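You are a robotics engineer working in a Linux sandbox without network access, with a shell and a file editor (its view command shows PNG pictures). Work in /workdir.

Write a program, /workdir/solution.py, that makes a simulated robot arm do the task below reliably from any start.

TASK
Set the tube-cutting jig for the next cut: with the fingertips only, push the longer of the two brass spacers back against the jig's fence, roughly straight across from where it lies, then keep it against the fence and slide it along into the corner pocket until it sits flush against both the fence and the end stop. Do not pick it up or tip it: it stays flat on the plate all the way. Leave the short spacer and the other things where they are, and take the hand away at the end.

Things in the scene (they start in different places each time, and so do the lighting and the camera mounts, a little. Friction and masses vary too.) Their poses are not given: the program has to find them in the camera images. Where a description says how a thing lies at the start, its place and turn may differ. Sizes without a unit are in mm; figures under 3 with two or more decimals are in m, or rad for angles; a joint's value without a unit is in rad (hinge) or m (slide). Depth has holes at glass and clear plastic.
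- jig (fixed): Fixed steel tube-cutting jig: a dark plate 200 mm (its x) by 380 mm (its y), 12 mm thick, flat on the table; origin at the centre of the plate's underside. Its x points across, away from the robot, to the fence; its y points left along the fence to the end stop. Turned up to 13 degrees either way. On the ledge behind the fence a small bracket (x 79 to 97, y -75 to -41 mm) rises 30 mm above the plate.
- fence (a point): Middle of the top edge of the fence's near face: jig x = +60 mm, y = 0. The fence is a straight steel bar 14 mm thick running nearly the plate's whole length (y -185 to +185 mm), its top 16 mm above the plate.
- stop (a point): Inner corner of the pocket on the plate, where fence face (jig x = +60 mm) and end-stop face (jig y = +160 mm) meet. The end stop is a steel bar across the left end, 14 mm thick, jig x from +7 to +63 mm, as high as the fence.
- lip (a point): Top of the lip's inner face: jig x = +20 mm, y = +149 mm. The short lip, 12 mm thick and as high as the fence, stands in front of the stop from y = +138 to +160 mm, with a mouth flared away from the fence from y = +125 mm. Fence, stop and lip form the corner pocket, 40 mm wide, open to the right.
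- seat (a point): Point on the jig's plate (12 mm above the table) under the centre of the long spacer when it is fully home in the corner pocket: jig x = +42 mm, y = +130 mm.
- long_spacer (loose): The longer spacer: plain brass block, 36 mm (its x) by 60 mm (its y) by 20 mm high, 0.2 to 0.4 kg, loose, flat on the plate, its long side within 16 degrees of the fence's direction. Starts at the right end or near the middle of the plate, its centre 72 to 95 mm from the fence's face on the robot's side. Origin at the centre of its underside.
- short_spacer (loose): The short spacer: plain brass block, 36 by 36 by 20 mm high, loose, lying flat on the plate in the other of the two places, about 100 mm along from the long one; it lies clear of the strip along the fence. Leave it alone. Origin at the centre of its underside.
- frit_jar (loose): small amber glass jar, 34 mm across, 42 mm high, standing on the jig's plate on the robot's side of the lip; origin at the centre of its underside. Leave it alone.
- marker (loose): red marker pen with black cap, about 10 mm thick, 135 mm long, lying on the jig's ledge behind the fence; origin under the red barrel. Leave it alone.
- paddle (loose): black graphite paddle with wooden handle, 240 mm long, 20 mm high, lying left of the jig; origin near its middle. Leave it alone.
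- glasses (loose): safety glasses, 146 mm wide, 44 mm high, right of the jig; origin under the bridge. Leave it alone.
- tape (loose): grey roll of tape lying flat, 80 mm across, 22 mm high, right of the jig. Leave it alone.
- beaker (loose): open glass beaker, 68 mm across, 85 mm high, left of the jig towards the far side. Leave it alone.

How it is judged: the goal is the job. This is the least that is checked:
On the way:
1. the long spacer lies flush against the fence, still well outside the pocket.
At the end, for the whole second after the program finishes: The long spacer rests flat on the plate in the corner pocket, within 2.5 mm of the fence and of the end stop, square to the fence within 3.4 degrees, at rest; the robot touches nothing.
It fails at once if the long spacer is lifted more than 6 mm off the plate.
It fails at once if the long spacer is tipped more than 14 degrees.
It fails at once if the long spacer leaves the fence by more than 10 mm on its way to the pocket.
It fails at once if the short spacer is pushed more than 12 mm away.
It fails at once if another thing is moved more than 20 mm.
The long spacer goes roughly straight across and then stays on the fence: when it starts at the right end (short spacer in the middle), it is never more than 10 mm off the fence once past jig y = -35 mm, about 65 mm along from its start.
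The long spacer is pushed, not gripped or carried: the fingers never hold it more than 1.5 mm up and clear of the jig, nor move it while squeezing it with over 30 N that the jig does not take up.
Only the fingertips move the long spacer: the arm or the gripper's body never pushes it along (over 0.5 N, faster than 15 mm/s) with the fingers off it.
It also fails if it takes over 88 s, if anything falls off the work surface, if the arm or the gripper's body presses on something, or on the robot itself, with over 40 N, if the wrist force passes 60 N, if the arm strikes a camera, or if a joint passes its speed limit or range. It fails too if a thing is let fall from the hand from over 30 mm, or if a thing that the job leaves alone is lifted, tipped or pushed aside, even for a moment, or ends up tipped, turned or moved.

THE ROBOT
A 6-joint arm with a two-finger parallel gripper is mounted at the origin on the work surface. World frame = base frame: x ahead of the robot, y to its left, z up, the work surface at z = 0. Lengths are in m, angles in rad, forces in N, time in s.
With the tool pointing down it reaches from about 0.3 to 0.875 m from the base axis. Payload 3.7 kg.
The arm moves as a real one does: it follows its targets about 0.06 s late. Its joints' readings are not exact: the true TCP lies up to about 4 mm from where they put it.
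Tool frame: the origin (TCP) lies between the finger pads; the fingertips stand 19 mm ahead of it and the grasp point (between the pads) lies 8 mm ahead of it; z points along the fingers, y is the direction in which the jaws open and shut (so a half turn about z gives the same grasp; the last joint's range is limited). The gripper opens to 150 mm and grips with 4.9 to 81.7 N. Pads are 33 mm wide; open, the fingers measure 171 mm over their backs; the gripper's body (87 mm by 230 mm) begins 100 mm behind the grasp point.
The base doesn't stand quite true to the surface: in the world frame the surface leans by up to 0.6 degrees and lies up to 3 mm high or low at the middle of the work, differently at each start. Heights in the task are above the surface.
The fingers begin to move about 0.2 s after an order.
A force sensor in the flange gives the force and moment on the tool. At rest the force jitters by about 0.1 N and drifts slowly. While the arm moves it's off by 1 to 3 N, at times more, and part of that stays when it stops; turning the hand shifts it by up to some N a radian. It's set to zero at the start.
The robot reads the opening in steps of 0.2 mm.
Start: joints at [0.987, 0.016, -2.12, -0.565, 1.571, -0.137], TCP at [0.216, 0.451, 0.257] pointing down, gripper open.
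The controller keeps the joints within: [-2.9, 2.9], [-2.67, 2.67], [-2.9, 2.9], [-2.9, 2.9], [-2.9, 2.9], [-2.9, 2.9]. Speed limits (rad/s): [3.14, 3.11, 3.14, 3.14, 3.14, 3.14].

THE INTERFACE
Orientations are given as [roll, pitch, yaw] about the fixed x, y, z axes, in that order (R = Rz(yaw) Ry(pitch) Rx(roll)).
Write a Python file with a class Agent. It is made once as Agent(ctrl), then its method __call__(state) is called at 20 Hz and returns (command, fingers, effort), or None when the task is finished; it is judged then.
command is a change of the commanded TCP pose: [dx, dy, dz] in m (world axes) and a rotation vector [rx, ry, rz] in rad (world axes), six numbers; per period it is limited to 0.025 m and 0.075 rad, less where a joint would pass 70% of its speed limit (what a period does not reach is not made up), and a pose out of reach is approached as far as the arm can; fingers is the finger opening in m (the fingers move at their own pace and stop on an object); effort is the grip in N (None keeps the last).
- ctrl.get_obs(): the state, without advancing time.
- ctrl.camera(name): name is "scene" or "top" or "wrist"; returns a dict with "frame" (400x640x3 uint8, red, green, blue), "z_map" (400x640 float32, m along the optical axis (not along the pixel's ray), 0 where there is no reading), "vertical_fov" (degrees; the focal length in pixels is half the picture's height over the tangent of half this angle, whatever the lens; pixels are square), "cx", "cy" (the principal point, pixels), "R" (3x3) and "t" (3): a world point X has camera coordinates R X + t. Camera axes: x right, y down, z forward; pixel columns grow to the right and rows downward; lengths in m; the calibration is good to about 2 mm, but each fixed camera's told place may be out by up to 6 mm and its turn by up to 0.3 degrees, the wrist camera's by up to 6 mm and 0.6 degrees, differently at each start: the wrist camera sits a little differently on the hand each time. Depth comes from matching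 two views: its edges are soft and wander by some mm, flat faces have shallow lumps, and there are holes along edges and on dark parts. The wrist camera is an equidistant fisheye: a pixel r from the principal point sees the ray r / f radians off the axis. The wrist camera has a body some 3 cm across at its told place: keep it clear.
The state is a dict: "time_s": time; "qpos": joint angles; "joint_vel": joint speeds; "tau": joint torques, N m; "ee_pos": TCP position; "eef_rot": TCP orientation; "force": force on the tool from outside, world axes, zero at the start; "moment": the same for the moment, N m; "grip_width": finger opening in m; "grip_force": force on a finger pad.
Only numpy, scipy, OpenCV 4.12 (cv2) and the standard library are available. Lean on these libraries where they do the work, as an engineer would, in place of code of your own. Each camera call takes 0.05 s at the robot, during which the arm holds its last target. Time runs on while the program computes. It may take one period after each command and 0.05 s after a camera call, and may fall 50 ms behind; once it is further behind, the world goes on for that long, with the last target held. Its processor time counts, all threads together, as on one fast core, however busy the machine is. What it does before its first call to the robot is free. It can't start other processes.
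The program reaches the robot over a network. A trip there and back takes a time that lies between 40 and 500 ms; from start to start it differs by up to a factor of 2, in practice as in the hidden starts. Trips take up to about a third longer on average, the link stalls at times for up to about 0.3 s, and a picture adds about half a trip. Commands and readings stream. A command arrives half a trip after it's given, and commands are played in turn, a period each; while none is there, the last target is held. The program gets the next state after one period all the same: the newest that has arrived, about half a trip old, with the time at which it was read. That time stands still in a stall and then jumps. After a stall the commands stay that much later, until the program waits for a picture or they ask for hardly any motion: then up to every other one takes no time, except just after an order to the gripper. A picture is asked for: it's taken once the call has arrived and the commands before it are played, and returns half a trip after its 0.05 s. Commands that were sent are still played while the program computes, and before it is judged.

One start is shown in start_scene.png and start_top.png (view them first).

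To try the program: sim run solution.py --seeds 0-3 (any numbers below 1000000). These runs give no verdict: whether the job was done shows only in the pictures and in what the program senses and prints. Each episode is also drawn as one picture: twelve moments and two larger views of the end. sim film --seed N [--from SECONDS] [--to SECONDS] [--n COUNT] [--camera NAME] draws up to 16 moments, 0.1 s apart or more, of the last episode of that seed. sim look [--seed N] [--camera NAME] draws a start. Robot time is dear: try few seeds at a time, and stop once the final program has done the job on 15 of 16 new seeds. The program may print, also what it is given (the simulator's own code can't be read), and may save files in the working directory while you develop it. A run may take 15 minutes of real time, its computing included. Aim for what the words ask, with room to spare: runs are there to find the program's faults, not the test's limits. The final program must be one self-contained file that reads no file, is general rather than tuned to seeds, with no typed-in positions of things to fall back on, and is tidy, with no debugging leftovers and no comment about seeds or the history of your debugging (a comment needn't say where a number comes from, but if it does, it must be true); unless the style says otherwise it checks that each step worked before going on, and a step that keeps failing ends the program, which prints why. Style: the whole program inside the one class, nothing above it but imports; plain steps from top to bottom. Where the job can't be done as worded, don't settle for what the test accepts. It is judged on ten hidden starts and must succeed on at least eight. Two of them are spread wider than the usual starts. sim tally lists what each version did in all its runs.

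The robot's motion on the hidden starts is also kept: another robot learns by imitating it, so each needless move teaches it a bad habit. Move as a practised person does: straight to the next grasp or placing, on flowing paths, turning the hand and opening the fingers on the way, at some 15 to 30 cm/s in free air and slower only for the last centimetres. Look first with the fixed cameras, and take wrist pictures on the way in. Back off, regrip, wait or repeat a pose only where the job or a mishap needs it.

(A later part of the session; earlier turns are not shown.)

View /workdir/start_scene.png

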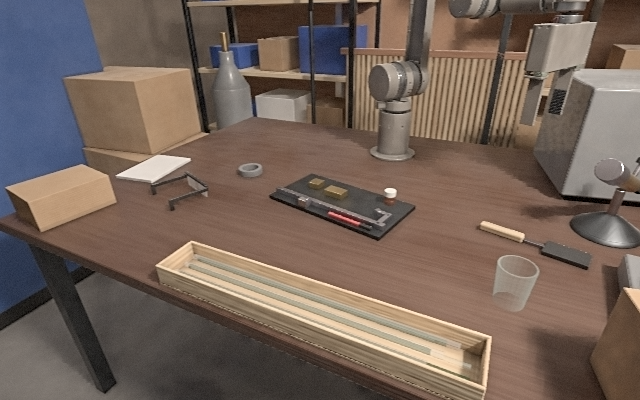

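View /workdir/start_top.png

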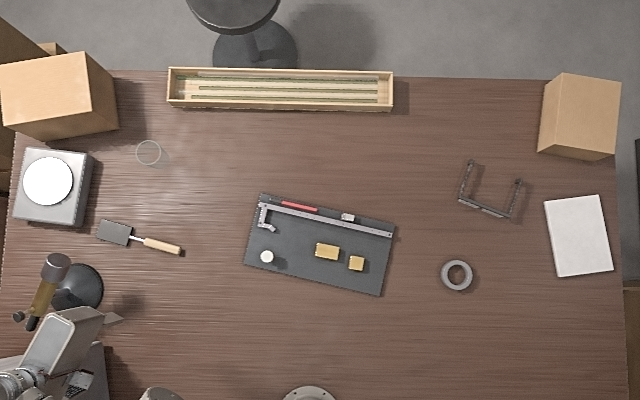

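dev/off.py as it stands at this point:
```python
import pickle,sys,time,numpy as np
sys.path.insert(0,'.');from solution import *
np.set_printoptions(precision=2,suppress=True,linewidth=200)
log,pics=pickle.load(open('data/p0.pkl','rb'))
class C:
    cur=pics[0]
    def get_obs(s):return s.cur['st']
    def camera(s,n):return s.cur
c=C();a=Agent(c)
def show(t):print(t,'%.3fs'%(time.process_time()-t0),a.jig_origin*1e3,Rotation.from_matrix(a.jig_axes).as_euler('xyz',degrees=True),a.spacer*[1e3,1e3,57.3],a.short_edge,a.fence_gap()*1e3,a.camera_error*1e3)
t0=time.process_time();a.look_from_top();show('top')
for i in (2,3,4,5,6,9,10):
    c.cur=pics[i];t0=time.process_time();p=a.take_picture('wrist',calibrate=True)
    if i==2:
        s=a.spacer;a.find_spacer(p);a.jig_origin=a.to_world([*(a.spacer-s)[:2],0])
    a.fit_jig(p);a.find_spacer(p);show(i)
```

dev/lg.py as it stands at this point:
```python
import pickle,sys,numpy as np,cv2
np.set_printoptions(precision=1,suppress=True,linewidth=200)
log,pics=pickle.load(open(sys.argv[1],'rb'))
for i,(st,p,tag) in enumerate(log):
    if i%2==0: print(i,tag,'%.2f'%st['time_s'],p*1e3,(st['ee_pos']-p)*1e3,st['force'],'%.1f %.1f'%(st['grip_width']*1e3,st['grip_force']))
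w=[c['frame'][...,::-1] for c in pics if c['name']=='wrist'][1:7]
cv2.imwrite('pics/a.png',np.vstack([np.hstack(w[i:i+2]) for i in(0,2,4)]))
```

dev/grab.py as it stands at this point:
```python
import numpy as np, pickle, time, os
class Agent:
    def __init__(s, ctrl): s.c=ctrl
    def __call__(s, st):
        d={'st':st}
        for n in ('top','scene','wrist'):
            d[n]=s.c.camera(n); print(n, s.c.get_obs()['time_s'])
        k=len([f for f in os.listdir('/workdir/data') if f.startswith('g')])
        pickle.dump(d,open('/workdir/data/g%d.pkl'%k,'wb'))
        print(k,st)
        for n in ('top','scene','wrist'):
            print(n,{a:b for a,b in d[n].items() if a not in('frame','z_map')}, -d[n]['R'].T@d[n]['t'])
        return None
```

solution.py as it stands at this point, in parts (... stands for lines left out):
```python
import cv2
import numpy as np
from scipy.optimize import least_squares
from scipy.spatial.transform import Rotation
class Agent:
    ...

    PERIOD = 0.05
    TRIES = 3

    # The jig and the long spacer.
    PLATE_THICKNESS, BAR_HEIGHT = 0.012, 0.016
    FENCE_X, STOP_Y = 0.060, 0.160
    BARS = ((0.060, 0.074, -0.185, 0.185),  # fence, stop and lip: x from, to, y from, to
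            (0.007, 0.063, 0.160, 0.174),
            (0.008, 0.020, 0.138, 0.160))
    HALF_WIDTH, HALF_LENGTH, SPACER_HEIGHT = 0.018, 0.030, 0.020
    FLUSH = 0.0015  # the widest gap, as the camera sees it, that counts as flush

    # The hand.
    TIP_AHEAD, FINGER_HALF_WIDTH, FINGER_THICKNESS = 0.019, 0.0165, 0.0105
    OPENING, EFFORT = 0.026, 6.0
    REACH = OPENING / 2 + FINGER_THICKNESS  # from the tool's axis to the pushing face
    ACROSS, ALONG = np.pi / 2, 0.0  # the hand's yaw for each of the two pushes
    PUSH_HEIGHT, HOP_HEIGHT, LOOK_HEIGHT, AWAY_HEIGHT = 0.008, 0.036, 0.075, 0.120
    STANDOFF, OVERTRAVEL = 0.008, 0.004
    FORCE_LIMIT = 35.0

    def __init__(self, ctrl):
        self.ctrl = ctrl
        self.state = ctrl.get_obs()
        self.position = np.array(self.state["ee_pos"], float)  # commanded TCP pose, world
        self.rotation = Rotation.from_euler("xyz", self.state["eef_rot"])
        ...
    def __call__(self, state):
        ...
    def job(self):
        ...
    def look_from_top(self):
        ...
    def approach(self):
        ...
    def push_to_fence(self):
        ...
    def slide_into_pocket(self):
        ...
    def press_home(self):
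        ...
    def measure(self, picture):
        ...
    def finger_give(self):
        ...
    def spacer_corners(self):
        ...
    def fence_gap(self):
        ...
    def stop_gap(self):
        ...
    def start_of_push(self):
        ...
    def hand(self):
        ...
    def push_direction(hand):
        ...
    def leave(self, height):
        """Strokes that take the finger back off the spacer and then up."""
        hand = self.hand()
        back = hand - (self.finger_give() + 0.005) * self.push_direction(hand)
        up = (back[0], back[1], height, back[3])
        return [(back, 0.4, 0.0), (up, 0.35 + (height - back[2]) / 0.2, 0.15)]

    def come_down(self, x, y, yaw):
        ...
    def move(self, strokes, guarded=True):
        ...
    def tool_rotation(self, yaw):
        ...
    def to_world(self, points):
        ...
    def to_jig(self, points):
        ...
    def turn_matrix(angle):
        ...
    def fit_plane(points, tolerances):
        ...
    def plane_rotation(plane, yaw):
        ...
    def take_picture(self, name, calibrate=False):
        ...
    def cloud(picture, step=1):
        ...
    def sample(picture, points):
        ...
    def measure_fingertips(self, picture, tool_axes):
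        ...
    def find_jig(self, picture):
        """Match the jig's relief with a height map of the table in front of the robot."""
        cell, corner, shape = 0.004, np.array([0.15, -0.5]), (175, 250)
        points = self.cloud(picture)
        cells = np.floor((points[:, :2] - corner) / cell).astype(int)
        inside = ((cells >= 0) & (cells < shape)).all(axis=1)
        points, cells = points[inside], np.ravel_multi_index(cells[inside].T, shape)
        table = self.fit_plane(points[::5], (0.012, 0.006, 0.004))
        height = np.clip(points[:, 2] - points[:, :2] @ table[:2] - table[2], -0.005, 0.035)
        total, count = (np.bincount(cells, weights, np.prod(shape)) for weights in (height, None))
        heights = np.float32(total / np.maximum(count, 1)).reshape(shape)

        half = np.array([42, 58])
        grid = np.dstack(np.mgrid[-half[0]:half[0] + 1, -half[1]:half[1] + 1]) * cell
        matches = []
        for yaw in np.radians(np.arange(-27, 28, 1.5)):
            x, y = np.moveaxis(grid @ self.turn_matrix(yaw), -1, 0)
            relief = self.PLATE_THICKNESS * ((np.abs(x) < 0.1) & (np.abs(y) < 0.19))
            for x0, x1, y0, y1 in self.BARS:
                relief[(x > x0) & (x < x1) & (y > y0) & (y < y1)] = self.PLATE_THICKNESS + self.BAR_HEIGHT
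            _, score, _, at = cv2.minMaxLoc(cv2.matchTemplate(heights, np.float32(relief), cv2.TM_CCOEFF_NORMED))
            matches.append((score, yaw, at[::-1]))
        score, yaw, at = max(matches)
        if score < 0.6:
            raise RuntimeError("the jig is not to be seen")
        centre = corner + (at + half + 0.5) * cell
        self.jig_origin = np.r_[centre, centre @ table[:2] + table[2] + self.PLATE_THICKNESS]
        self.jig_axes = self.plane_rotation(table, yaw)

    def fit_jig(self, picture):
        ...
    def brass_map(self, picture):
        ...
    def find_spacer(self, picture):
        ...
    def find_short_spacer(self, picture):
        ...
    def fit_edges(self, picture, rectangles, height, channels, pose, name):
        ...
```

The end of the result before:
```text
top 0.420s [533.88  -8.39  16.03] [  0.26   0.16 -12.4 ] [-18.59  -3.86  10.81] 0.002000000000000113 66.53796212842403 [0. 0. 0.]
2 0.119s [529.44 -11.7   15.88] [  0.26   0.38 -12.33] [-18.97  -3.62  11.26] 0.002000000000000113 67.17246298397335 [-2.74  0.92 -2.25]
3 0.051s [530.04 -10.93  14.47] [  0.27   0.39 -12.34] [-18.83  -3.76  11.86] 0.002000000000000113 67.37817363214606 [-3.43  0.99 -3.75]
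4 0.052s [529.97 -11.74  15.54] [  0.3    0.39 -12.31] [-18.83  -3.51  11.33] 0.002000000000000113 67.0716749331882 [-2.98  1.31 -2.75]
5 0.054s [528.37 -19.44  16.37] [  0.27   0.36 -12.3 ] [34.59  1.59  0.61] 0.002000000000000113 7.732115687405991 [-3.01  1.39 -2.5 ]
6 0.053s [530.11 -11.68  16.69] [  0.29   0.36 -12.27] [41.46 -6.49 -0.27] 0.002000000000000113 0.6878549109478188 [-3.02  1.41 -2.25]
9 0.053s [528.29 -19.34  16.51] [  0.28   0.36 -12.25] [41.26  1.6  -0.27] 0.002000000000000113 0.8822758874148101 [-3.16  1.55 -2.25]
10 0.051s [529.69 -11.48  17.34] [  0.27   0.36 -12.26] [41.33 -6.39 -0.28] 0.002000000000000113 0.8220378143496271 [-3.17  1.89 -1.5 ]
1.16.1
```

```bash
cd /workdir; python3 - <<'E'
s=open('/workdir/solution.py').read()
s=s.replace('''  # fence, stop and lip: x from, to, y from, to
            (0.007, 0.063, 0.160, 0.174),
            (0.008, 0.020, 0.138, 0.160))''','''  # fence and end stop: x from, to, y from, to
            (0.007, 0.063, 0.160, 0.174))''')
open('/workdir/solution.py','w').write(s)
E
python3 dev/off.py; python3 -m cProfile -s cumtime dev/off.py | grep solution.py
cat > dev/wrap.py <<'E'

Base=Agent
import pickle,os
class Agent(Base):
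    def __init__(s,c):
        s.log=[];s.pics=[];np.set_printoptions(precision=2,suppress=True,linewidth=200);super().__init__(c)
    def take_picture(s,n,calibrate=False):
        p=super().take_picture(n,calibrate);s.pics.append({**{k:v for k,v in p.items() if k!='colour'},'st':s.state,'name':n,'i':len(s.log),'err':s.camera_error});return p
    def show(s,t):
        print(t,'t=%.1f'%s.state['time_s'],s.jig_origin*1e3,Rotation.from_matrix(s.jig_axes).as_euler('xyz',degrees=True),'sp',s.spacer*[1e3,1e3,57.3],'gaps %.1f %.1f'%(s.fence_gap()*1e3,s.stop_gap()*1e3),'give %.1f'%(s.finger_give()*1e3),'tcp',(s.to_jig(s.state['ee_pos'])-[0,0,.019])*1e3)
    def look_from_top(s):
        super().look_from_top();s.show('top');print('short',round(s.short_edge*1e3))
    def measure(s,p):
        super().measure(p);s.show('wr')
    def __call__(s,st):
        r=super().__call__(st)
        if s.jig_origin is not None:s.log.append((st,s.hand(),s.jig_axes))
        if r is None:
            print('camerr',s.camera_error*1e3)
            s.measure(s.take_picture('wrist'))
            k=len([f for f in os.listdir('/workdir/data') if f.startswith('r')])
            pickle.dump((s.log,s.pics),open('/workdir/data/r%d.pkl'%k,'wb'));print('r',k)
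        return r
E
cat > dev/go.sh <<'E'
cd /workdir; cat solution.py dev/wrap.py > dev/t.py; sim run dev/t.py --seeds $1
E
sh dev/go.sh 0-1
```

```text
top 0.381s [533.88  -8.31  16.04] [  0.26   0.16 -12.37] [-18.51  -3.81  10.04] 0.002000000000000113 66.01310079956455 [0. 0. 0.]
2 0.139s [529.44 -11.72  15.88] [  0.26   0.38 -12.31] [-18.95  -3.71  11.31] 0.002000000000000113 67.18166127866073 [-2.74  0.92 -2.25]
3 0.057s [530.04 -10.91  14.47] [  0.27   0.39 -12.34] [-18.82  -3.72  11.74] 0.002000000000000113 67.30202231293163 [-3.43  0.99 -3.75]
4 0.058s [529.97 -11.71  15.54] [  0.3    0.39 -12.32] [-18.79  -3.58  11.43] 0.002000000000000113 67.09374100357475 [-2.98  1.31 -2.75]
5 0.055s [530.1  -11.55  16.4 ] [  0.27   0.36 -12.3 ] [34.58 -6.51  0.62] 0.002000000000000113 7.748548434499819 [-3.01  1.39 -2.5 ]
6 0.056s [530.12 -11.56  16.7 ] [  0.28   0.35 -12.29] [41.47 -6.63 -0.17] 0.002000000000000113 0.6206605812432708 [-3.02  1.41 -2.25]
9 0.056s [529.97 -11.62  16.55] [  0.28   0.36 -12.25] [41.28 -6.3  -0.17] 0.002000000000000113 0.8107313949958783 [-3.16  1.55 -2.25]
10 0.052s [529.71 -11.34  17.34] [  0.27   0.36 -12.26] [41.26 -6.56 -0.28] 0.002000000000000113 0.8857602717799173 [-3.17  1.89 -1.5 ]
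        1    0.000    0.000    0.402    0.402 solution.py:1(<module>)
        9    0.006    0.001    0.345    0.038 solution.py:359(find_spacer)
       17    0.031    0.002    0.174    0.010 solution.py:387(fit_edges)
        8    0.004    0.000    0.132    0.016 solution.py:340(fit_jig)
        1    0.000    0.000    0.126    0.126 solution.py:69(look_from_top)
        1    0.012    0.012    0.067    0.067 solution.py:311(find_jig)
       16    0.044    0.003    0.063    0.004 solution.py:268(cloud)
        8    0.001    0.000    0.045    0.006 solution.py:254(take_picture)
        7    0.009    0.001    0.042    0.006 solution.py:291(measure_fingertips)
       51    0.020    0.000    0.039    0.001 solution.py:279(sample)
       10    0.001    0.000    0.016    0.002 solution.py:351(brass_map)
      686    0.003    0.000    0.012    0.000 solution.py:415(<lambda>)
        9    0.003    0.000    0.010    0.001 solution.py:236(fit_plane)
       61    0.009    0.000    0.009    0.000 solution.py:226(to_world)
       48    0.004    0.000    0.004    0.000 solution.py:271(<genexpr>)
      305    0.002    0.000    0.002    0.000 solution.py:232(turn_matrix)
        1    0.000    0.000    0.002    0.002 solution.py:376(find_short_spacer)
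        8    0.001    0.000    0.001    0.000 solution.py:229(to_jig)
        9    0.001    0.000    0.001    0.000 solution.py:248(plane_rotation)
        1    0.000    0.000    0.001    0.001 solution.py:38(__init__)
        3    0.000    0.000    0.000    0.000 solution.py:320(<genexpr>)
        8    0.000    0.000    0.000    0.000 solution.py:161(fence_gap)
        8    0.000    0.000    0.000    0.000 solution.py:156(spacer_corners)
        1    0.000    0.000    0.000    0.000 solution.py:7(Agent)
seed 0: ran (15.5 s, 0.36 s of it while the program computed)
  peaks (forces smoothed over 0.04 s; joint_speed as a share of its limit): {'wrist_N': 17.9, 'joint_speed': 0.42}
  printed:
    top t=0.3 [533.88  -8.31  16.04] [  0.26   0.16 -12.37] sp [-18.51  -3.81  10.04] gaps 66.0 137.4 give -62.0 tcp [-409.77  381.05  218.83]
    short 2
    wr t=4.1 [529.26 -11.08  16.15] [  0.28   0.26 -12.35] sp [-18.85  -3.34  11.07] gaps 66.9 137.4 give -0.0 tcp [-69.11  -1.2   75.45]
    wr t=7.0 [530.09 -11.22  16.75] [  0.27   0.28 -12.31] sp [41.35 -6.66 -0.1 ] gaps 0.7 136.7 give 2.8 tcp [ 3.09 -4.58  8.09]
    wr t=12.2 [530.15 -10.83  17.03] [  0.6    0.12 -12.37] sp [ 42.17 129.03   0.63] gaps 0.2 1.2 give 2.3 tcp [39.65 78.26  7.82]
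    Done: the long spacer is flush against the fence and the end stop.
    camerr [-3.18  1.57 -2.  ]
    wr t=14.0 [530.3   -9.76  16.9 ] [  0.59   0.08 -12.4 ] sp [ 41.43 129.3    0.78] gaps 1.0 0.9 give -0.0 tcp [ 40.12  72.71 121.36]
    r 0
seed 1: ran (17.26 s, 0.36 s of it while the program computed)
  peaks (forces smoothed over 0.04 s; joint_speed as a share of its limit): {'wrist_N': 16.18, 'joint_speed': 0.44}
  printed:
    top t=0.4 [643.26  74.17   9.58] [ 0.44  0.77 11.44] sp [-56.63  44.91 -10.13] gaps 104.2 88.7 give -62.0 tcp [-347.7   455.49  220.2 ]
    short -8
    wr t=4.3 [647.57  63.07  12.63] [ 0.2   0.59 11.29] sp [-56.14  45.01 -12.43] gaps 105.0 89.6 give -0.0 tcp [-112.63   57.74   73.17]
    wr t=7.7 [648.47  62.82  13.04] [ 0.21  0.58 11.36] sp [41.52 49.71  0.06] gaps 0.5 80.3 give 2.7 tcp [ 3.25 47.76  8.1 ]
    wr t=13.7 [648.97  63.38  12.89] [ 0.38  0.66 11.3 ] sp [ 42.42 129.14   0.57] gaps -0.1 1.0 give 3.8 tcp [39.24 80.46  9.12]
    Done: the long spacer is flush against the fence and the end stop.
    camerr [-2.01 -3.71 -2.5 ]
    wr t=15.7 [648.83  64.06  13.03] [ 0.36  0.61 11.25] sp [ 41.37 129.12  -0.47] gaps 0.9 1.0 give -0.0 tcp [ 39.47  75.27 120.99]
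    r 1
seed 0 drawn, picture: /workdir/pics/film_4_0.png
seed 1 drawn, picture: /workdir/pics/film_4_1.png
2 run
```

```bash
cd /workdir; cat > dev/lg.py <<'E'
import pickle,sys,numpy as np,cv2
np.set_printoptions(precision=1,suppress=True,linewidth=200)
rows=[]
for k in sys.argv[2:]:
    log,pics=pickle.load(open('data/r%s.pkl'%k,'rb'))
    if int(sys.argv[1]):
      for i,(st,h,A) in enumerate(log):
        if i%int(sys.argv[1])==0 and i>55: print(i,'%.2f'%st['time_s'],h*[1e3,1e3,1e3,57.3],st['force']@A,'%.1f %.1f'%(st['grip_width']*1e3,st['grip_force']))
    w=[c['frame'][:,:,::-1] for c in pics if c['name']=='wrist']
    rows.append(np.hstack([cv2.resize(x[100:310,230:490],None,fx=1.8,fy=1.8,interpolation=cv2.INTER_CUBIC) for x in (w[0],w[1],w[-2],w[-1])]))
cv2.imwrite('pics/a.png',np.vstack(rows))
E
python3 dev/lg.py 3 0 1
```

View /workdir/pics/a.png

View /workdir/pics/film_4_1.png

```text
57 3.34 [-75.7  -2.2  76.2  89.9] [-1.9 -0.9 -0.4] 26.0 0.0
60 3.47 [-73.   -5.4  75.   90. ] [-2.7  0.2  0.1] 26.0 0.0
63 4.28 [-69.7  -2.   72.1  90. ] [-2.8  0.2 -0.2] 26.0 0.0
66 4.38 [-71.5  -3.3  56.6  90. ] [-2.7  0.2  0.2] 26.0 0.0
69 4.54 [-73.3  -4.7  35.8  90. ] [-3.   0.2  0.2] 26.0 0.0
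72 4.73 [-73.8  -5.1  20.1  90. ] [-1.7 -0.4  1.8] 26.0 0.0
75 4.82 [-71.8  -5.1  10.3  90. ] [-2.7 -0.3 -1. ] 26.0 0.0
78 5.05 [-66.4  -5.1   8.   90. ] [-2.3 -0.7 -0.3] 26.0 0.0
81 5.14 [-58.4  -5.1   8.   90. ] [-3.5 -1.2 -1.9] 26.0 0.0
84 5.35 [-48.6  -5.1   8.   90. ] [-2.7  0.2  0.5] 26.0 0.0
87 5.47 [-37.7  -5.1   8.   90. ] [-3.2 -0.3  0.4] 26.0 0.0
90 5.63 [-26.6  -5.1   8.   90. ] [-3.4  0.1 -0.3] 26.0 0.2
93 5.79 [-16.1  -5.1   8.   90. ] [-3.2 -1.2  1.1] 26.0 0.4
96 5.93 [-7.  -5.1  8.  90. ] [-3.1  0.2  1.5] 26.0 0.5
99 6.08 [-0.1 -5.1  8.  90. ] [-3.9  0.6  0.6] 26.0 0.6
102 6.22 [ 3.9 -5.1  8.  90. ] [-4.  -1.3  1. ] 26.0 0.5
105 6.39 [ 3.3 -5.1  7.4 90. ] [-3.5 -0.6  1.2] 26.0 0.5
108 7.09 [-0.3 -5.1  7.4 90. ] [-15.2  -0.8  12.5] 20.4 6.2
111 7.25 [-3.8 -5.1 10.4 90. ] [-15.1  -1.   12.5] 20.4 6.2
114 7.40 [-4.2 -5.1 22.  90. ] [-14.7  -1.   13. ] 20.4 6.1
117 7.51 [-3.7 -5.8 33.3 88.9] [-8.7  1.1  6.5] 24.1 3.1
120 7.71 [-1.8 -9.1 36.  84.2] [-2.5  0.3 -1. ] 26.0 0.0
123 7.85 [  1.4 -14.4  36.   76.5] [-1.9 -0.  -0.3] 26.0 0.0
126 8.00 [  5.5 -21.2  36.   66.5] [-2.9 -0.1  0.2] 26.0 0.0
129 8.16 [ 10.2 -29.1  36.   55. ] [-2.1  0.  -0.2] 26.0 0.0
132 8.26 [ 15.2 -37.5  36.   42.8] [-0.   0.4 -0.2] 26.0 0.0
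135 8.44 [ 20.1 -45.8  36.   30.7] [ 0.2 -0.2  0. ] 26.0 0.0
138 8.61 [ 24.7 -53.5  36.   19.4] [ 3.  -1.2 -1.1] 26.0 0.0
141 8.74 [ 28.7 -60.1  36.    9.8] [ 5.4 -0.5  0.4] 26.0 0.0
144 8.88 [ 31.6 -65.   35.9   2.6] [ 5.5 -2.  -1.4] 26.0 0.0
147 9.03 [ 33.3 -67.8  29.5  -1.4] [ 7.5 -4.3  1.8] 26.0 0.0
150 9.14 [ 33.5 -68.2  18.5  -2. ] [ 8.6 -4.1  0.6] 26.0 0.0
153 9.37 [ 33.5 -67.    9.5  -2. ] [ 9.1 -5.9  0.3] 26.0 0.0
156 9.45 [ 33.7 -62.7   8.   -2. ] [ 8.9 -6.5  1.1] 26.0 0.0
159 9.66 [ 34.  -55.6   8.   -2. ] [ 9.9 -8.   0.8] 26.0 0.0
162 9.80 [ 34.4 -46.1   8.   -2. ] [ 9.1 -7.2  0. ] 26.0 0.0
165 9.96 [ 34.8 -34.8   8.   -2. ] [ 8.6 -8.  -0.2] 26.0 0.0
168 10.11 [ 35.4 -22.1   8.   -2. ] [ 8.4 -8.2 -0.4] 26.0 0.4
171 10.24 [35.9 -8.4  8.  -2. ] [ 7.6 -7.9 -0.1] 26.0 0.4
174 10.38 [36.5  5.8  8.  -2. ] [ 8.2 -8.4 -1. ] 26.0 0.4
177 10.55 [37.1 19.9  8.  -2. ] [ 8.2 -8.8  1.4] 26.0 0.7
180 10.70 [37.6 33.6  8.  -2. ] [ 9.  -8.9  2. ] 26.0 0.7
183 10.82 [38.1 46.4  8.  -2. ] [ 7.8 -9.8  1.1] 26.0 0.7
186 11.01 [38.6 57.8  8.  -2. ] [ 7.9 -8.9  0.3] 26.0 0.6
189 11.13 [39.  67.4  8.  -2. ] [ 7.7 -9.2  0.3] 26.0 0.6
192 11.30 [39.3 74.7  8.  -2. ] [ 7.6 -9.   0.3] 26.0 0.5
195 11.45 [39.4 79.2  8.  -2. ] [ 8.2 -8.7 -1. ] 26.0 0.5
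198 11.61 [39.5 80.5  8.  -2. ] [ 7.6 -8.7  0.2] 26.0 0.5
201 12.37 [39.5 78.   7.2 -1.9] [  2.  -19.2   8.7] 21.5 6.0
204 12.51 [39.5 74.2  8.1 -1.9] [  1.8 -19.    8.6] 21.5 6.0
207 12.65 [39.5 73.  21.  -1.9] [  1.9 -19.1   8.8] 21.5 6.0
210 12.81 [39.5 73.  44.1 -1.9] [  1.8 -17.5  10.4] 24.3 5.8
213 12.96 [39.5 73.  71.5 -1.9] [ 9.7 -7.1 -0.1] 25.8 0.0
216 13.03 [39.5 73.  97.2 -1.9] [ 9.5 -7.3 -1. ] 26.0 0.0
219 13.20 [ 39.5  73.  115.2  -1.9] [ 8.8 -7.1 -0.3] 26.0 0.0
222 13.39 [ 39.5  73.  120.   -1.9] [ 9.7 -7.1 -0.4] 26.0 0.0
57 3.39 [-111.1   46.5   75.    90. ] [ 2.9  1.8 -0.2] 26.0 0.0
60 4.41 [-112.7   55.2   66.    90.1] [2.6 3.3 0.3] 26.0 0.0
63 4.56 [-112.1   50.7   48.    90.1] [ 2.7  3.3 -0.1] 26.0 0.0
66 4.75 [-111.7   47.2   28.6   90. ] [2.9 3.4 0. ] 26.0 0.0
69 4.91 [-111.4   46.9   15.8   90. ] [2.2 3.1 0.1] 26.0 0.0
72 5.06 [-108.3   46.9    8.6   90. ] [2.1 3.5 1.2] 26.0 0.0
75 5.17 [-101.9   46.9    8.    90. ] [2.6 2.3 0.5] 26.0 0.0
78 5.28 [-92.9  46.9   8.   90. ] [ 3.6  2.2 -0.4] 26.0 0.0
81 5.38 [-81.9  46.9   8.   90. ] [ 2.6  2.4 -0.8] 26.0 0.0
84 5.65 [-69.5  46.9   8.   90. ] [ 2.4  2.9 -1.5] 26.0 0.0
87 5.80 [-56.3  46.9   8.   90. ] [ 2.8  2.4 -0.6] 26.0 0.0
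90 5.96 [-43.1  46.9   8.   90. ] [ 1.2  2.7 -0. ] 26.0 0.3
93 6.08 [-30.3  46.9   8.   90. ] [2.  2.3 1.3] 26.0 0.3
96 6.26 [-18.6  46.9   8.   90. ] [1.9 3.6 1.1] 26.0 0.4
99 6.40 [-8.7 46.9  8.  90. ] [1.8 3.7 1.2] 26.0 0.4
102 6.56 [-1.2 46.9  8.  90. ] [2.2 3.5 0.7] 26.0 0.4
105 6.71 [ 3.4 46.9  8.  90. ] [0.6 2.1 1.6] 26.0 0.3
108 6.84 [ 4.5 46.9  8.  90. ] [ 1.9  3.6 -0.6] 26.0 0.3
111 7.80 [ 1.3 47.4  7.6 89.9] [-9.8  3.6 10.7] 20.6 6.1
114 7.92 [-2.8 47.4  8.4 89.9] [-9.7  3.6 10.3] 20.6 6.1
117 8.07 [-4.  47.4 17.8 89.9] [-9.6  3.5 10.5] 20.6 6.1
120 8.25 [-3.8 47.2 30.3 89.6] [-9.4  3.1 11.2] 22.6 6.1
123 8.37 [-2.4 44.9 36.  86.1] [2.7 2.7 0.5] 25.6 0.0
126 8.51 [ 0.4 40.5 36.  79.3] [ 3.1  2.7 -1. ] 26.0 0.0
129 8.67 [ 4.2 34.5 36.  69.9] [ 2.4  3.3 -0.8] 26.0 0.0
132 8.84 [ 8.7 27.3 36.  58.8] [2.9 2.  0.7] 26.0 0.0
135 9.00 [13.6 19.6 36.  46.8] [ 2.1  2.1 -0.6] 26.0 0.0
138 9.12 [18.6 11.7 36.  34.6] [1.3 2.6 0.4] 26.0 0.0
141 9.28 [23.3  4.3 36.  23. ] [1.6 1.6 0.4] 26.0 0.0
144 9.44 [27.5 -2.3 36.  12.7] [-0.3  1.3  0.8] 26.0 0.0
147 9.56 [30.8 -7.5 36.   4.6] [0.  0.9 0.4] 26.0 0.0
150 9.72 [ 32.9 -10.9  32.4  -0.5] [-2.  -0.3  0.3] 26.0 0.0
153 9.87 [ 33.5 -11.8  22.1  -2. ] [-2.6 -0.4  0.2] 26.0 0.0
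156 10.03 [ 33.5 -11.4  11.8  -2. ] [-4.  -0.1 -0. ] 26.0 0.0
159 10.17 [33.7 -8.1  8.  -2. ] [-5.   0.7  1. ] 26.0 0.0
162 10.34 [34.1 -2.   8.  -2. ] [-4.8 -0.5  0.9] 26.0 0.0
165 10.47 [34.7  6.3  8.  -2. ] [-4.7  0.1  0.4] 26.0 0.0
168 10.65 [35.3 16.2  8.  -2. ] [-5.4 -0.1 -0.4] 26.0 0.0
171 10.79 [36.  27.1  8.  -2. ] [-5.4  0.2  0.4] 26.0 0.0
174 10.92 [36.8 38.4  8.  -2. ] [-5.6 -0.7 -0.4] 26.0 0.2
177 11.09 [37.5 49.4  8.  -2. ] [-6.7 -1.2 -0.2] 26.0 0.3
180 11.18 [38.1 59.6  8.  -2. ] [-6.4 -0.9  0.2] 26.0 0.3
183 11.38 [38.7 68.5  8.  -2. ] [-5.4 -0.6  0.3] 26.0 0.4
186 11.53 [39.2 75.3  8.  -2. ] [-6.2 -1.5 -0.6] 26.0 0.4
189 11.67 [39.4 79.4  8.  -2. ] [-6.8 -1.5 -0.9] 26.0 0.3
192 11.82 [39.5 80.5  8.  -2. ] [-5.8 -0.6 -0.3] 26.0 0.3
195 12.71 [39.5 81.8  8.  -2. ] [-11.7 -11.9   7.4] 25.8 6.0
198 12.86 [39.5 83.9  8.  -2. ] [-12.1 -11.7   7.3] 25.8 6.0
201 12.98 [38.8 83.8  7.9 -1.9] [-11.8 -11.8   7. ] 25.8 6.0
204 13.88 [38.8 79.8  7.9 -1.9] [ -9.2 -11.9   4.9] 18.4 6.0
207 13.92 [38.8 75.8 11.7 -1.9] [ -9.3 -11.5   4.8] 18.4 6.0
210 14.06 [38.8 75.4 28.7 -1.9] [ -9.1 -11.6   4.4] 18.4 6.0
213 14.29 [38.8 75.4 53.8 -1.9] [-10.4 -10.6   6.3] 20.6 6.0
216 14.47 [38.8 75.4 81.2 -1.9] [-9.4 -5.6  5.4] 25.8 3.4
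219 14.59 [ 38.8  75.4 104.8  -1.9] [-5.4 -0.8 -1.9] 26.0 0.7
222 14.75 [ 38.8  75.4 118.6  -1.9] [-5.2 -0.  -2.3] 26.0 0.0
225 14.93 [ 38.8  75.4 120.   -1.9] [-5.9  0.  -0.8] 26.0 0.0
```

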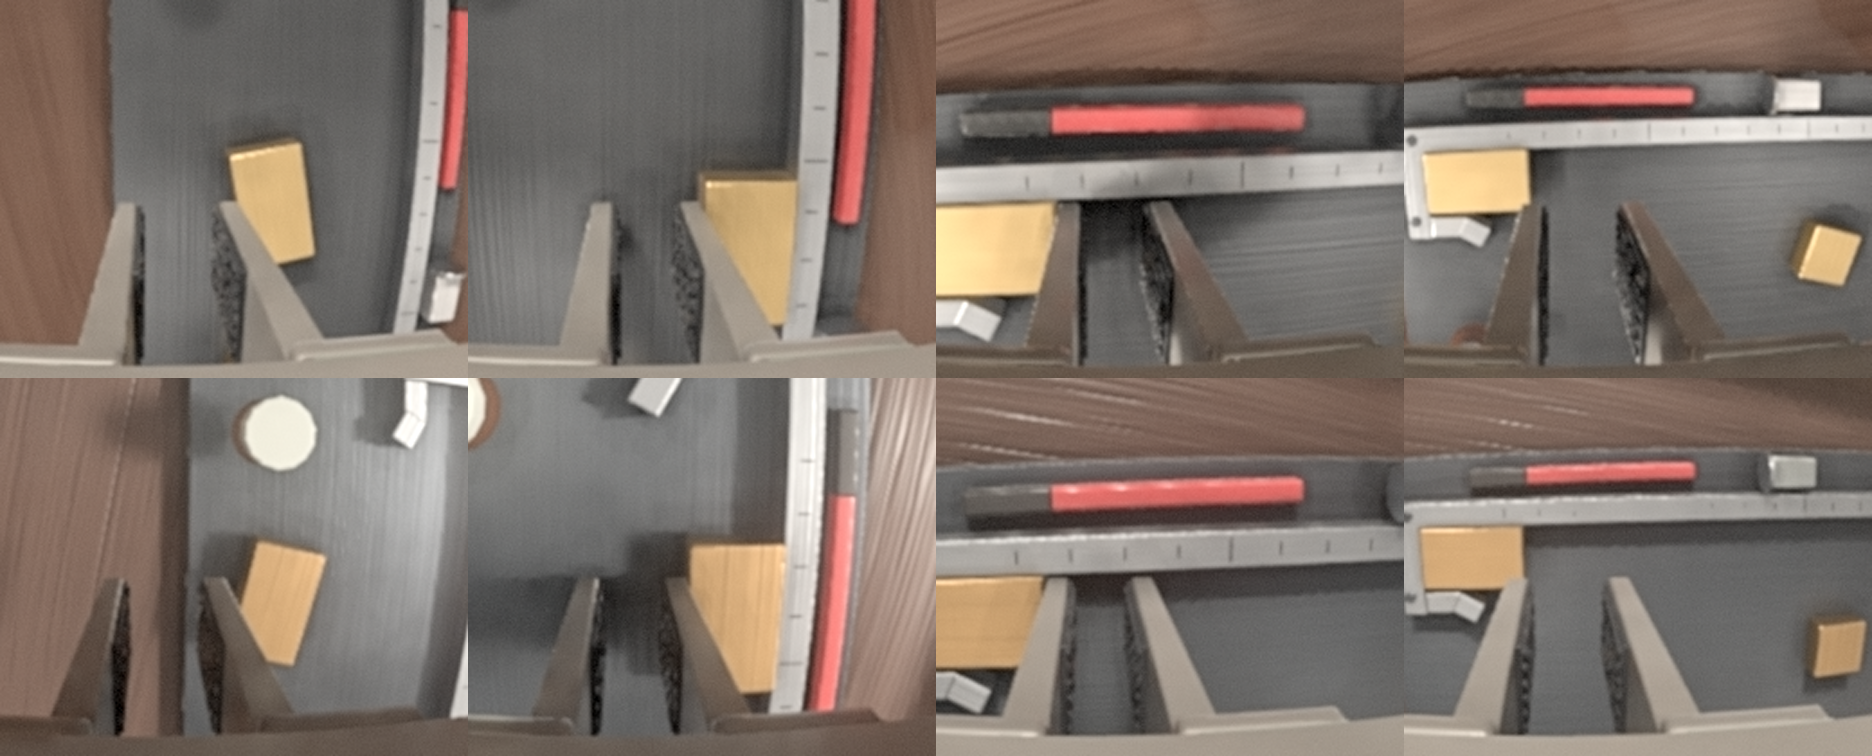

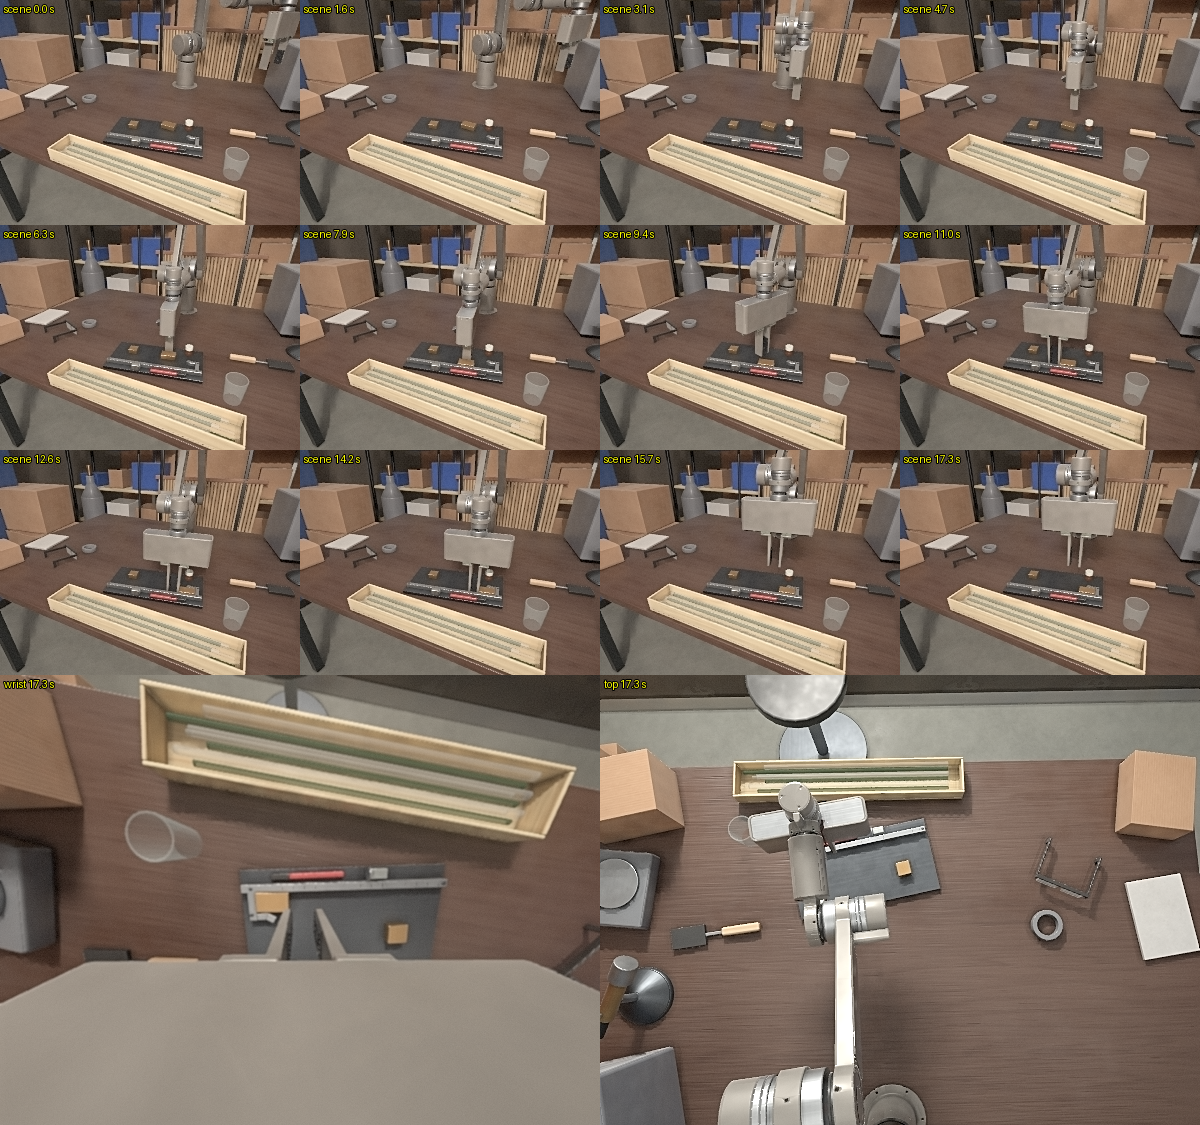

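```bash
cd /workdir; cat > dev/ortho.py <<'E'
import pickle,sys,numpy as np,cv2
sys.path.insert(0,'.');from solution import *
np.set_printoptions(precision=2,suppress=True,linewidth=200)
class C:
    def get_obs(s):return s.cur['st']
    def camera(s,n):return s.cur
rows=[]
for k in sys.argv[1:]:
    log,pics=pickle.load(open('data/r%s.pkl'%k,'rb'))
    c=C();c.cur=pics[0];a=Agent(c);a.look_from_top();r=[]
    for i,q in enumerate(pics[1:]):
        c.cur=q;p=a.take_picture('wrist')
        if i==0:
            s=a.spacer;a.find_spacer(p);a.jig_origin=a.to_world([*(a.spacer-s)[:2],0])
        a.measure(p);print(k,i,a.spacer*[1e3,1e3,57.3],'%.2f %.2f'%(a.fence_gap()*1e3,a.stop_gap()*1e3))
        g=np.dstack(np.meshgrid(a.spacer[0]+np.arange(200,-200,-1)*.00018,a.spacer[1]+np.arange(260,-260,-1)*.00018,indexing='ij'))
        im=np.uint8(a.sample(p,a.to_world(np.dstack([g,np.full(g.shape[:2],.02)])))[0][...,::-1]).copy()
        for x,y in a.spacer_corners():cv2.circle(im,(int(260-(y-a.spacer[1])/.00018),int(200-(x-a.spacer[0])/.00018)),2,(255,0,0),-1)
        r.append(im)
    rows.append(np.hstack([r[1],r[-2],r[-1]]))
cv2.imwrite('pics/a.png',np.vstack(rows[:4]))
E
python3 dev/ortho.py 0 1
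```

View /workdir/pics/a.png

```text
0 0 [-18.85  -3.34  11.07] 66.94 137.35
0 1 [41.35 -6.66 -0.1 ] 0.70 136.70
0 2 [ 42.17 129.03   0.63] 0.16 1.17
0 3 [ 41.43 129.3    0.78] 0.98 0.95
1 0 [-56.14  45.01 -12.43] 105.01 89.56
1 1 [41.52 49.71  0.06] 0.51 80.31
1 2 [ 42.4  129.2    0.48] -0.15 0.95
1 3 [ 42.41 129.23   0.48] -0.16 0.93
1 4 [ 41.35 129.05  -0.45] 0.89 1.09
```

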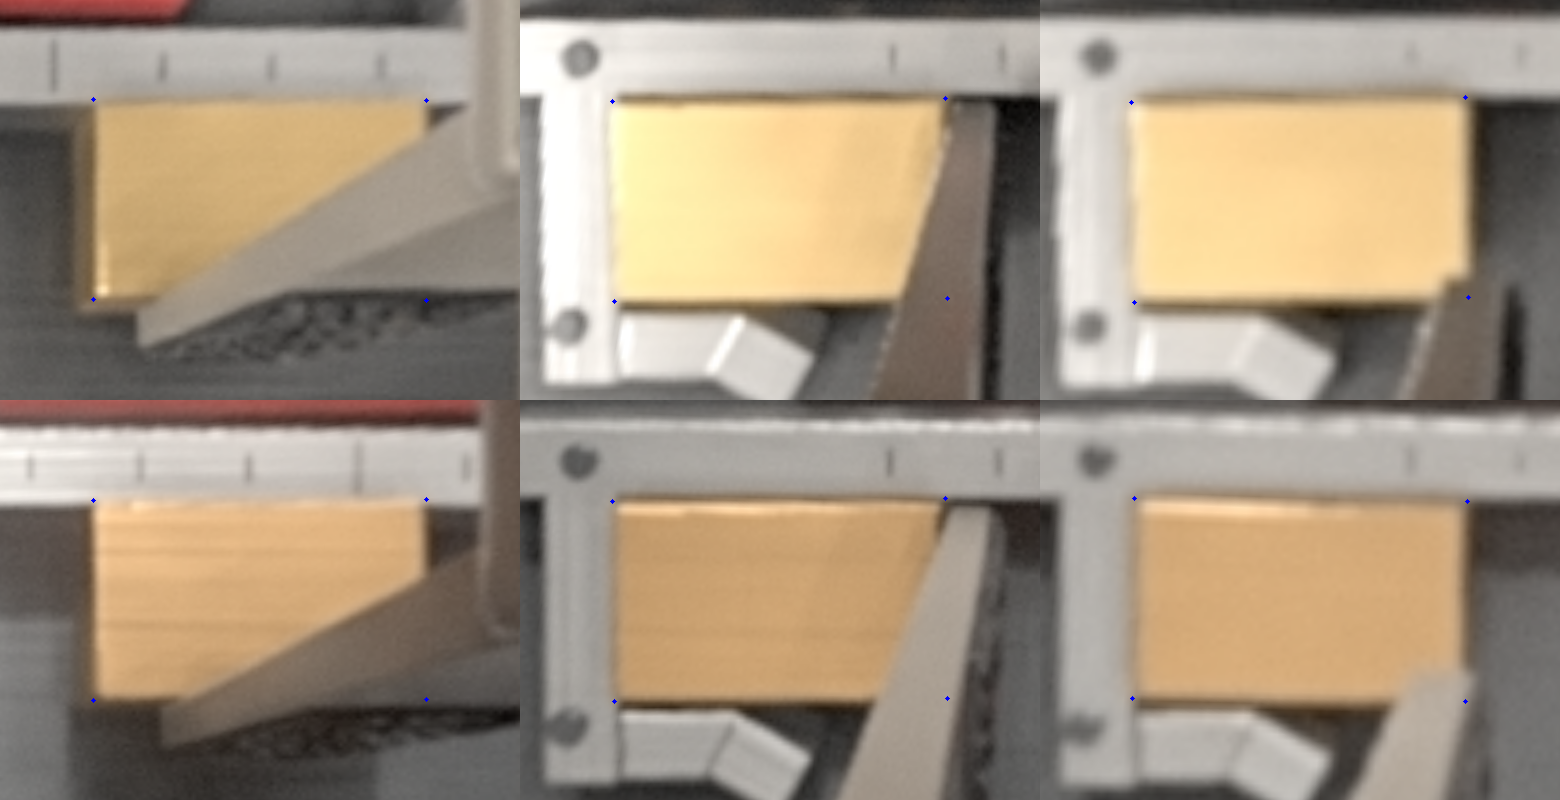

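```bash
cd /workdir; python3 - <<'E'
s=open('/workdir/solution.py').read()
s=s.replace("FLUSH = 0.0015","FLUSH = 0.0018").replace("STANDOFF, OVERTRAVEL = 0.008, 0.004","STANDOFF, OVERTRAVEL = 0.008, 0.006").replace("FORCE_LIMIT = 35.0","FORCE_LIMIT = 45.0")
s=s.replace("(self.finger_give() + 0.005)","(self.finger_give() + self.STANDOFF)").replace("[(back, 0.4, 0.0), (up, 0.35 + (height - back[2]) / 0.2, 0.15)]","[(back, 0.4, 0.0), (up, 0.35 + (height - back[2]) / 0.2, 0.1)]")
s=s.replace("(175, 250)","(190, 250)")
open('/workdir/solution.py','w').write(s)
E
sh dev/go.sh 5-7; sh dev/go.sh 11-12
cat > dev/tips.py <<'E'
import pickle,sys,numpy as np,cv2
src=open('solution.py').read().replace("        tips = [","        print(np.int32(change[:,14::2]));print(np.int32(np.nan_to_num(_[:,14::2]*1e3,nan=-99)))\n        tips = [")
exec(src);np.set_printoptions(precision=2,suppress=True,linewidth=200)
class C:
    def get_obs(s):return s.cur['st']
    def camera(s,n):return s.cur
for k in sys.argv[1:]:
    log,pics=pickle.load(open('data/r%s.pkl'%k,'rb'))
    c=C();q=dict(pics[1]);q['t']=q['t']-q['R']@Rotation.from_euler('xyz',q['st']['eef_rot']).apply(q['err']);c.cur=q;a=Agent(c);a.take_picture('wrist',True);print(k,a.camera_error*1e3)
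E
python3 dev/tips.py 0 1 2 3 4 5 6
```

```text
seed 5: ran (18.17 s, 0.3 s of it while the program computed)
  peaks (forces smoothed over 0.04 s; joint_speed as a share of its limit): {'wrist_N': 16.8, 'joint_speed': 0.43}
  printed:
    top t=0.5 [516.14 -72.74   7.5 ] [ 0.43  0.28 -5.68] sp [ -20.45 -108.71    5.8 ] gaps 65.6 240.7 give -62.0 tcp [-351.93  492.81  224.82]
    short -12
    wr t=5.2 [518.21 -76.27  13.83] [ 0.45  0.04 -5.87] sp [ -20.64 -107.94    7.09] gaps 66.5 240.4 give -0.0 tcp [ -74.11 -106.19   69.87]
    wr t=8.1 [518.01 -76.39  14.35] [ 0.47  0.05 -5.86] sp [  41.46 -108.98   -0.07] gaps 0.6 239.0 give 5.4 tcp [   5.9  -108.53    7.97]
    wr t=14.6 [517.43 -74.66  14.45] [ 0.5   0.17 -5.86] sp [ 42.21 129.44   0.14] gaps -0.1 0.6 give 1.9 tcp [40.66 78.05  9.14]
    Done: the long spacer is flush against the fence and the end stop.
    camerr [4.33 1.88 4.  ]
    wr t=16.6 [517.71 -74.27  13.93] [ 0.5   0.09 -5.88] sp [ 41.85 129.2    0.1 ] gaps 0.2 0.8 give -0.0 tcp [ 40.4   71.11 121.25]
    r 3
seed 6: ran (17.72 s, 0.3 s of it while the program computed)
  peaks (forces smoothed over 0.04 s; joint_speed as a share of its limit): {'wrist_N': 17.59, 'joint_speed': 0.43}
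  printed:
    top t=0.4 [501.91  41.65  16.72] [-0.26  0.91 -2.97] sp [-36.94 -94.01 -18.73] gaps 89.5 231.4 give -62.0 tcp [-310.6   392.7   218.49]
    short 2
    wr t=4.5 [504.52  42.58  16.35] [-0.17  0.65 -3.07] sp [-37.03 -94.2  -18.5 ] gaps 89.5 231.5 give -0.0 tcp [-97.12 -92.14  76.16]
    wr t=7.7 [505.28  42.45  17.05] [-0.16  0.67 -3.09] sp [ 41.39 -87.95  -0.25] gaps 0.7 218.0 give 5.0 tcp [  4.96 -91.06   7.37]
    wr t=13.9 [505.43  42.07  18.06] [ 0.09  0.79 -3.17] sp [ 41.74 129.17   1.66] gaps 1.1 1.4 give 3.6 tcp [39.2  80.48  6.91]
    Done: the long spacer is flush against the fence and the end stop.
    camerr [-0.02  1.52 -4.75]
    wr t=16.1 [505.22  43.01  18.04] [ 0.06  0.69 -3.19] sp [ 41.36 128.99   0.69] gaps 1.0 1.2 give -0.0 tcp [ 39.74  70.68 120.37]
    r 4
seed 7: ran (14.72 s, 0.27 s of it while the program computed)
  peaks (forces smoothed over 0.04 s; joint_speed as a share of its limit): {'wrist_N': 17.53, 'joint_speed': 0.42}
  printed:
    top t=0.4 [572.32 137.6   12.  ] [ 0.32 -0.57 -6.74] sp [ 4.29 36.75 20.53] gaps 49.4 101.5 give -62.0 tcp [-388.37  270.27  228.34]
    short -10
    wr t=3.7 [575.48 136.82  17.17] [ 0.29 -0.55 -6.84] sp [ 4.34 37.73 21.67] gaps 50.0 101.0 give -0.0 tcp [-57.75  34.13  70.41]
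    wr t=6.3 [575.65 136.65  17.06] [ 0.3  -0.53 -6.8 ] sp [41.53 31.24 -0.06] gaps 0.5 98.8 give 5.9 tcp [ 5.8  35.12  8.7 ]
    wr t=11.3 [574.95 136.34  17.48] [ 0.46 -0.2  -6.85] sp [ 42.16 128.84   0.63] gaps 0.2 1.4 give 3.8 tcp [40.21 80.86  7.96]
    Done: the long spacer is flush against the fence and the end stop.
    camerr [-0.15 -1.83 -2.25]
    wr t=13.2 [574.25 136.51  17.22] [ 0.43 -0.26 -6.84] sp [ 41.55 128.97   0.12] gaps 0.5 1.1 give -0.0 tcp [ 41.2   71.66 121.41]
    r 2
seed 5 drawn, picture: /workdir/pics/film_7_5.png
seed 6 drawn, picture: /workdir/pics/film_7_6.png
seed 7 drawn, picture: /workdir/pics/film_7_7.png
3 run
seed 11: ran (18.48 s, 0.28 s of it while the program computed)
  peaks (forces smoothed over 0.04 s; joint_speed as a share of its limit): {'wrist_N': 18.6, 'joint_speed': 0.43}
  printed:
    top t=0.5 [503.15  -7.62   8.78] [ -0.28   0.05 -11.76] sp [ -37.66 -138.81   -6.42] gaps 83.1 271.0 give -62.0 tcp [-374.85  389.02  230.97]
    short 6
    wr t=4.8 [511.32 -10.19  10.19] [ -0.24  -0.46 -11.99] sp [ -37.64 -137.74   -6.08] gaps 82.9 269.8 give -0.0 tcp [ -97.45 -137.23   74.82]
    wr t=8.1 [510.74 -10.23  10.19] [ -0.24  -0.44 -11.98] sp [  41.26 -135.45   -0.29] gaps 0.9 265.5 give 6.7 tcp [   6.3  -136.46    8.27]
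    wr t=14.8 [510.15  -9.65  10.8 ] [ -0.38  -0.03 -12.04] sp [ 42.21 129.32   0.28] gaps -0.1 0.8 give 2.6 tcp [40.   79.42  8.17]
    Done: the long spacer is flush against the fence and the end stop.
    camerr [-4.31  1.95  1.  ]
    wr t=16.9 [509.86 -10.33  10.43] [ -0.38  -0.1  -12.04] sp [ 41.68 129.38   0.44] gaps 0.6 0.8 give -0.0 tcp [ 40.32  72.25 120.63]
    r 6
seed 12: ran (14.66 s, 0.29 s of it while the program computed)
  peaks (forces smoothed over 0.04 s; joint_speed as a share of its limit): {'wrist_N': 16.91, 'joint_speed': 0.41}
  printed:
    top t=0.4 [474.73 133.19  10.4 ] [ 0.21 -0.29 -8.25] sp [  0.82  46.45 -29.74] gaps 58.4 96.4 give -62.0 tcp [-300.43  278.08  228.51]
    short -12
    wr t=3.4 [473.14 128.04  13.61] [ 0.02 -0.29 -8.41] sp [  1.53  47.34 -29.21] gaps 57.4 95.3 give -0.0 tcp [-60.53  55.79  72.25]
    wr t=6.3 [474.4  128.07  13.85] [ 0.02 -0.3  -8.33] sp [41.22 55.18 -0.2 ] gaps 0.9 74.9 give 3.8 tcp [ 4.17 51.84  7.73]
    wr t=11.2 [474.37 128.29  13.73] [ 0.24 -0.36 -8.45] sp [ 42.46 129.44   1.17] gaps 0.2 0.9 give 3.2 tcp [39.5  80.31  7.73]
    Done: the long spacer is flush against the fence and the end stop.
    camerr [ 2.25 -0.56 -5.25]
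    wr t=13.1 [474.7  129.32  13.99] [ 0.22 -0.39 -8.5 ] sp [ 41.63 129.27   0.15] gaps 0.4 0.8 give -0.0 tcp [ 39.51  70.45 120.31]
    r 5
seed 11 drawn, picture: /workdir/pics/film_9_11.png
seed 12 drawn, picture: /workdir/pics/film_9_12.png
2 run
[[  3   3   2   1   2   5   9  14  25  36  46  54  62  64  65  65  66  67  68  70  71  70  68  68  68  68  70]
 [  4   4   4   7   9   9   9   5   6  17  39  62  85 102 117 119 119 120 120 119 118 119 121 121 117 114 115]]
[[ 1  2  1  0  9  8 38 37 36 68 68 75 74 73 75 74 71 70 69 70 69 68 66 65 64 63 62]
 [ 0  1  0  0  1  0  4  3 29 31 30 66 65 74 73 72 70 69 69 68 68 67 66 65 62 61 60]]
0 [-3.18  1.57 -2.  ]
[[ 0  1  2  4  4  4  7 12 16 26 35 39 41 44 46 47 47 47 47 45 42 40 40 41 42 44 46]
 [ 4  5  5  4  3  1  1  3  6 14 23 30 38 45 44 42 41 39 38 36 36 36 35 34 33 33 32]]
[[ 1  0  1  0 -1  0  0 12 11 10 63 62 84 83 82 83 82 81 79 78 77 76 75 74 73 72 71]
 [ 0  0  0  0 -1  3  0 23 22 21 62 61 72 71 70 69 68 66 65 64 65 64 63 60 59 58 58]]
1 [-2.01 -3.71 -2.5 ]
[[  4   5   5   5   4   3   9  24  41  60  81 103 118 128 137 138 136 135 130 125 123 123 123 123 125 127 127]
 [  0   0   1   2   2   2   5  17  33  50  73  97 112 124 135 136 137 135 130 127 124 122 119 118 119 119 119]]
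[[  0   2   1  12  11  10  47 -99  73  72  71  71  70  68  67  66  66  65  64  63  62  61  59  58  57  56  55]
 [  0   0   0   2   1  18  18  17  58  57  71  70  70  70  69  68  66  65  64  62  61  60  60  59  58  57  55]]
2 [-0.15 -1.83 -2.25]
[[  3   2   1   0   1   2   3   4   4   3   3   3   9  16  31  52  74  91 106 122 129 132 135 136 134 132 130]
 [  2   1   1   4   6   9   9   8   7   5   3   5  18  31  53  75  99 125 149 175 185 190 193 193 192 193 193]]
[[  0  -1   0   0   1   0   0   0   0  -1   1   0  14  13  12  54  53  52  68  67  66  66  65  64  63  63  62]
 [  0   2   1   0   1   0   0   0  -1  -2   0   0  10   9   8 -99 -99 -99  68  67  66  66  65  64  64  62  61]]
3 [4.33 1.88 4.  ]
[[  1   5   9  14  18  29  42  55  69  81  87  87  87  86  86  85  85  85  86  85  84  84  84  85  83  81  80]
 [  5   7   8   6   5  10  22  38  57  78  88  98 106 106 107 106 105 102  97  94  92  95  97  97  94  90  89]]
[[  0  10   9   8  48  47  82  81  80  90  89  88  87  86  85  84  83  81  80  79  78  77  77  76  75  71  72]
 [ -2   0  -1   5   4   3 -99 -99  68  67  66  74  73  72  72  71  68  68  67  66  65  64  64 -99 -99  60  59]]
4 [-0.02  1.52 -4.75]
[[  5   4   3   4  11  20  37  56  75  86  97 104 103 102 102 101 100  97  95  94  95  96  97  95  92  89  90]
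 [  1   4   7  13  25  37  59  79  96 109 124 131 130 129 127 123 118 119 120 121 118 117 116 116 116 117 117]]
[[  0   0   3   2 -99 -99  17  58  58  57  70  69  67  66  65  65  64  63  63  62  61  59  58  57  56  55  54]
 [  0  -1  -1  -1   6   5   4  43  42  37  67  66  69  68  67  65  64  63  62  61  60  59  59  58  56  55  54]]
5 [ 2.25 -0.56 -5.25]
[[  0   0   0   1   3   5   7   8   7   7   5  15  29  45  61  70  77  83  81  81  80  80  80  81  82  83  82]
 [  3   3   3   5   8   7   6   5   4   3  11  22  39  63  85  95 103 110 112 114 111 108 106 107 109 110 110]]
[[ 0 -1  0  0  0  0  0  0 -1  1  0 11 10 53 52 51 80 79 78 83 82 81 80 79 81 80 79]
 [-1  0  0 -1  0  0  1  0  4  3  2 13 12 58 60 59 74 73 72 71 70 69 68 67 66 65 65]]
6 [-4.31  1.95  1.  ]
```

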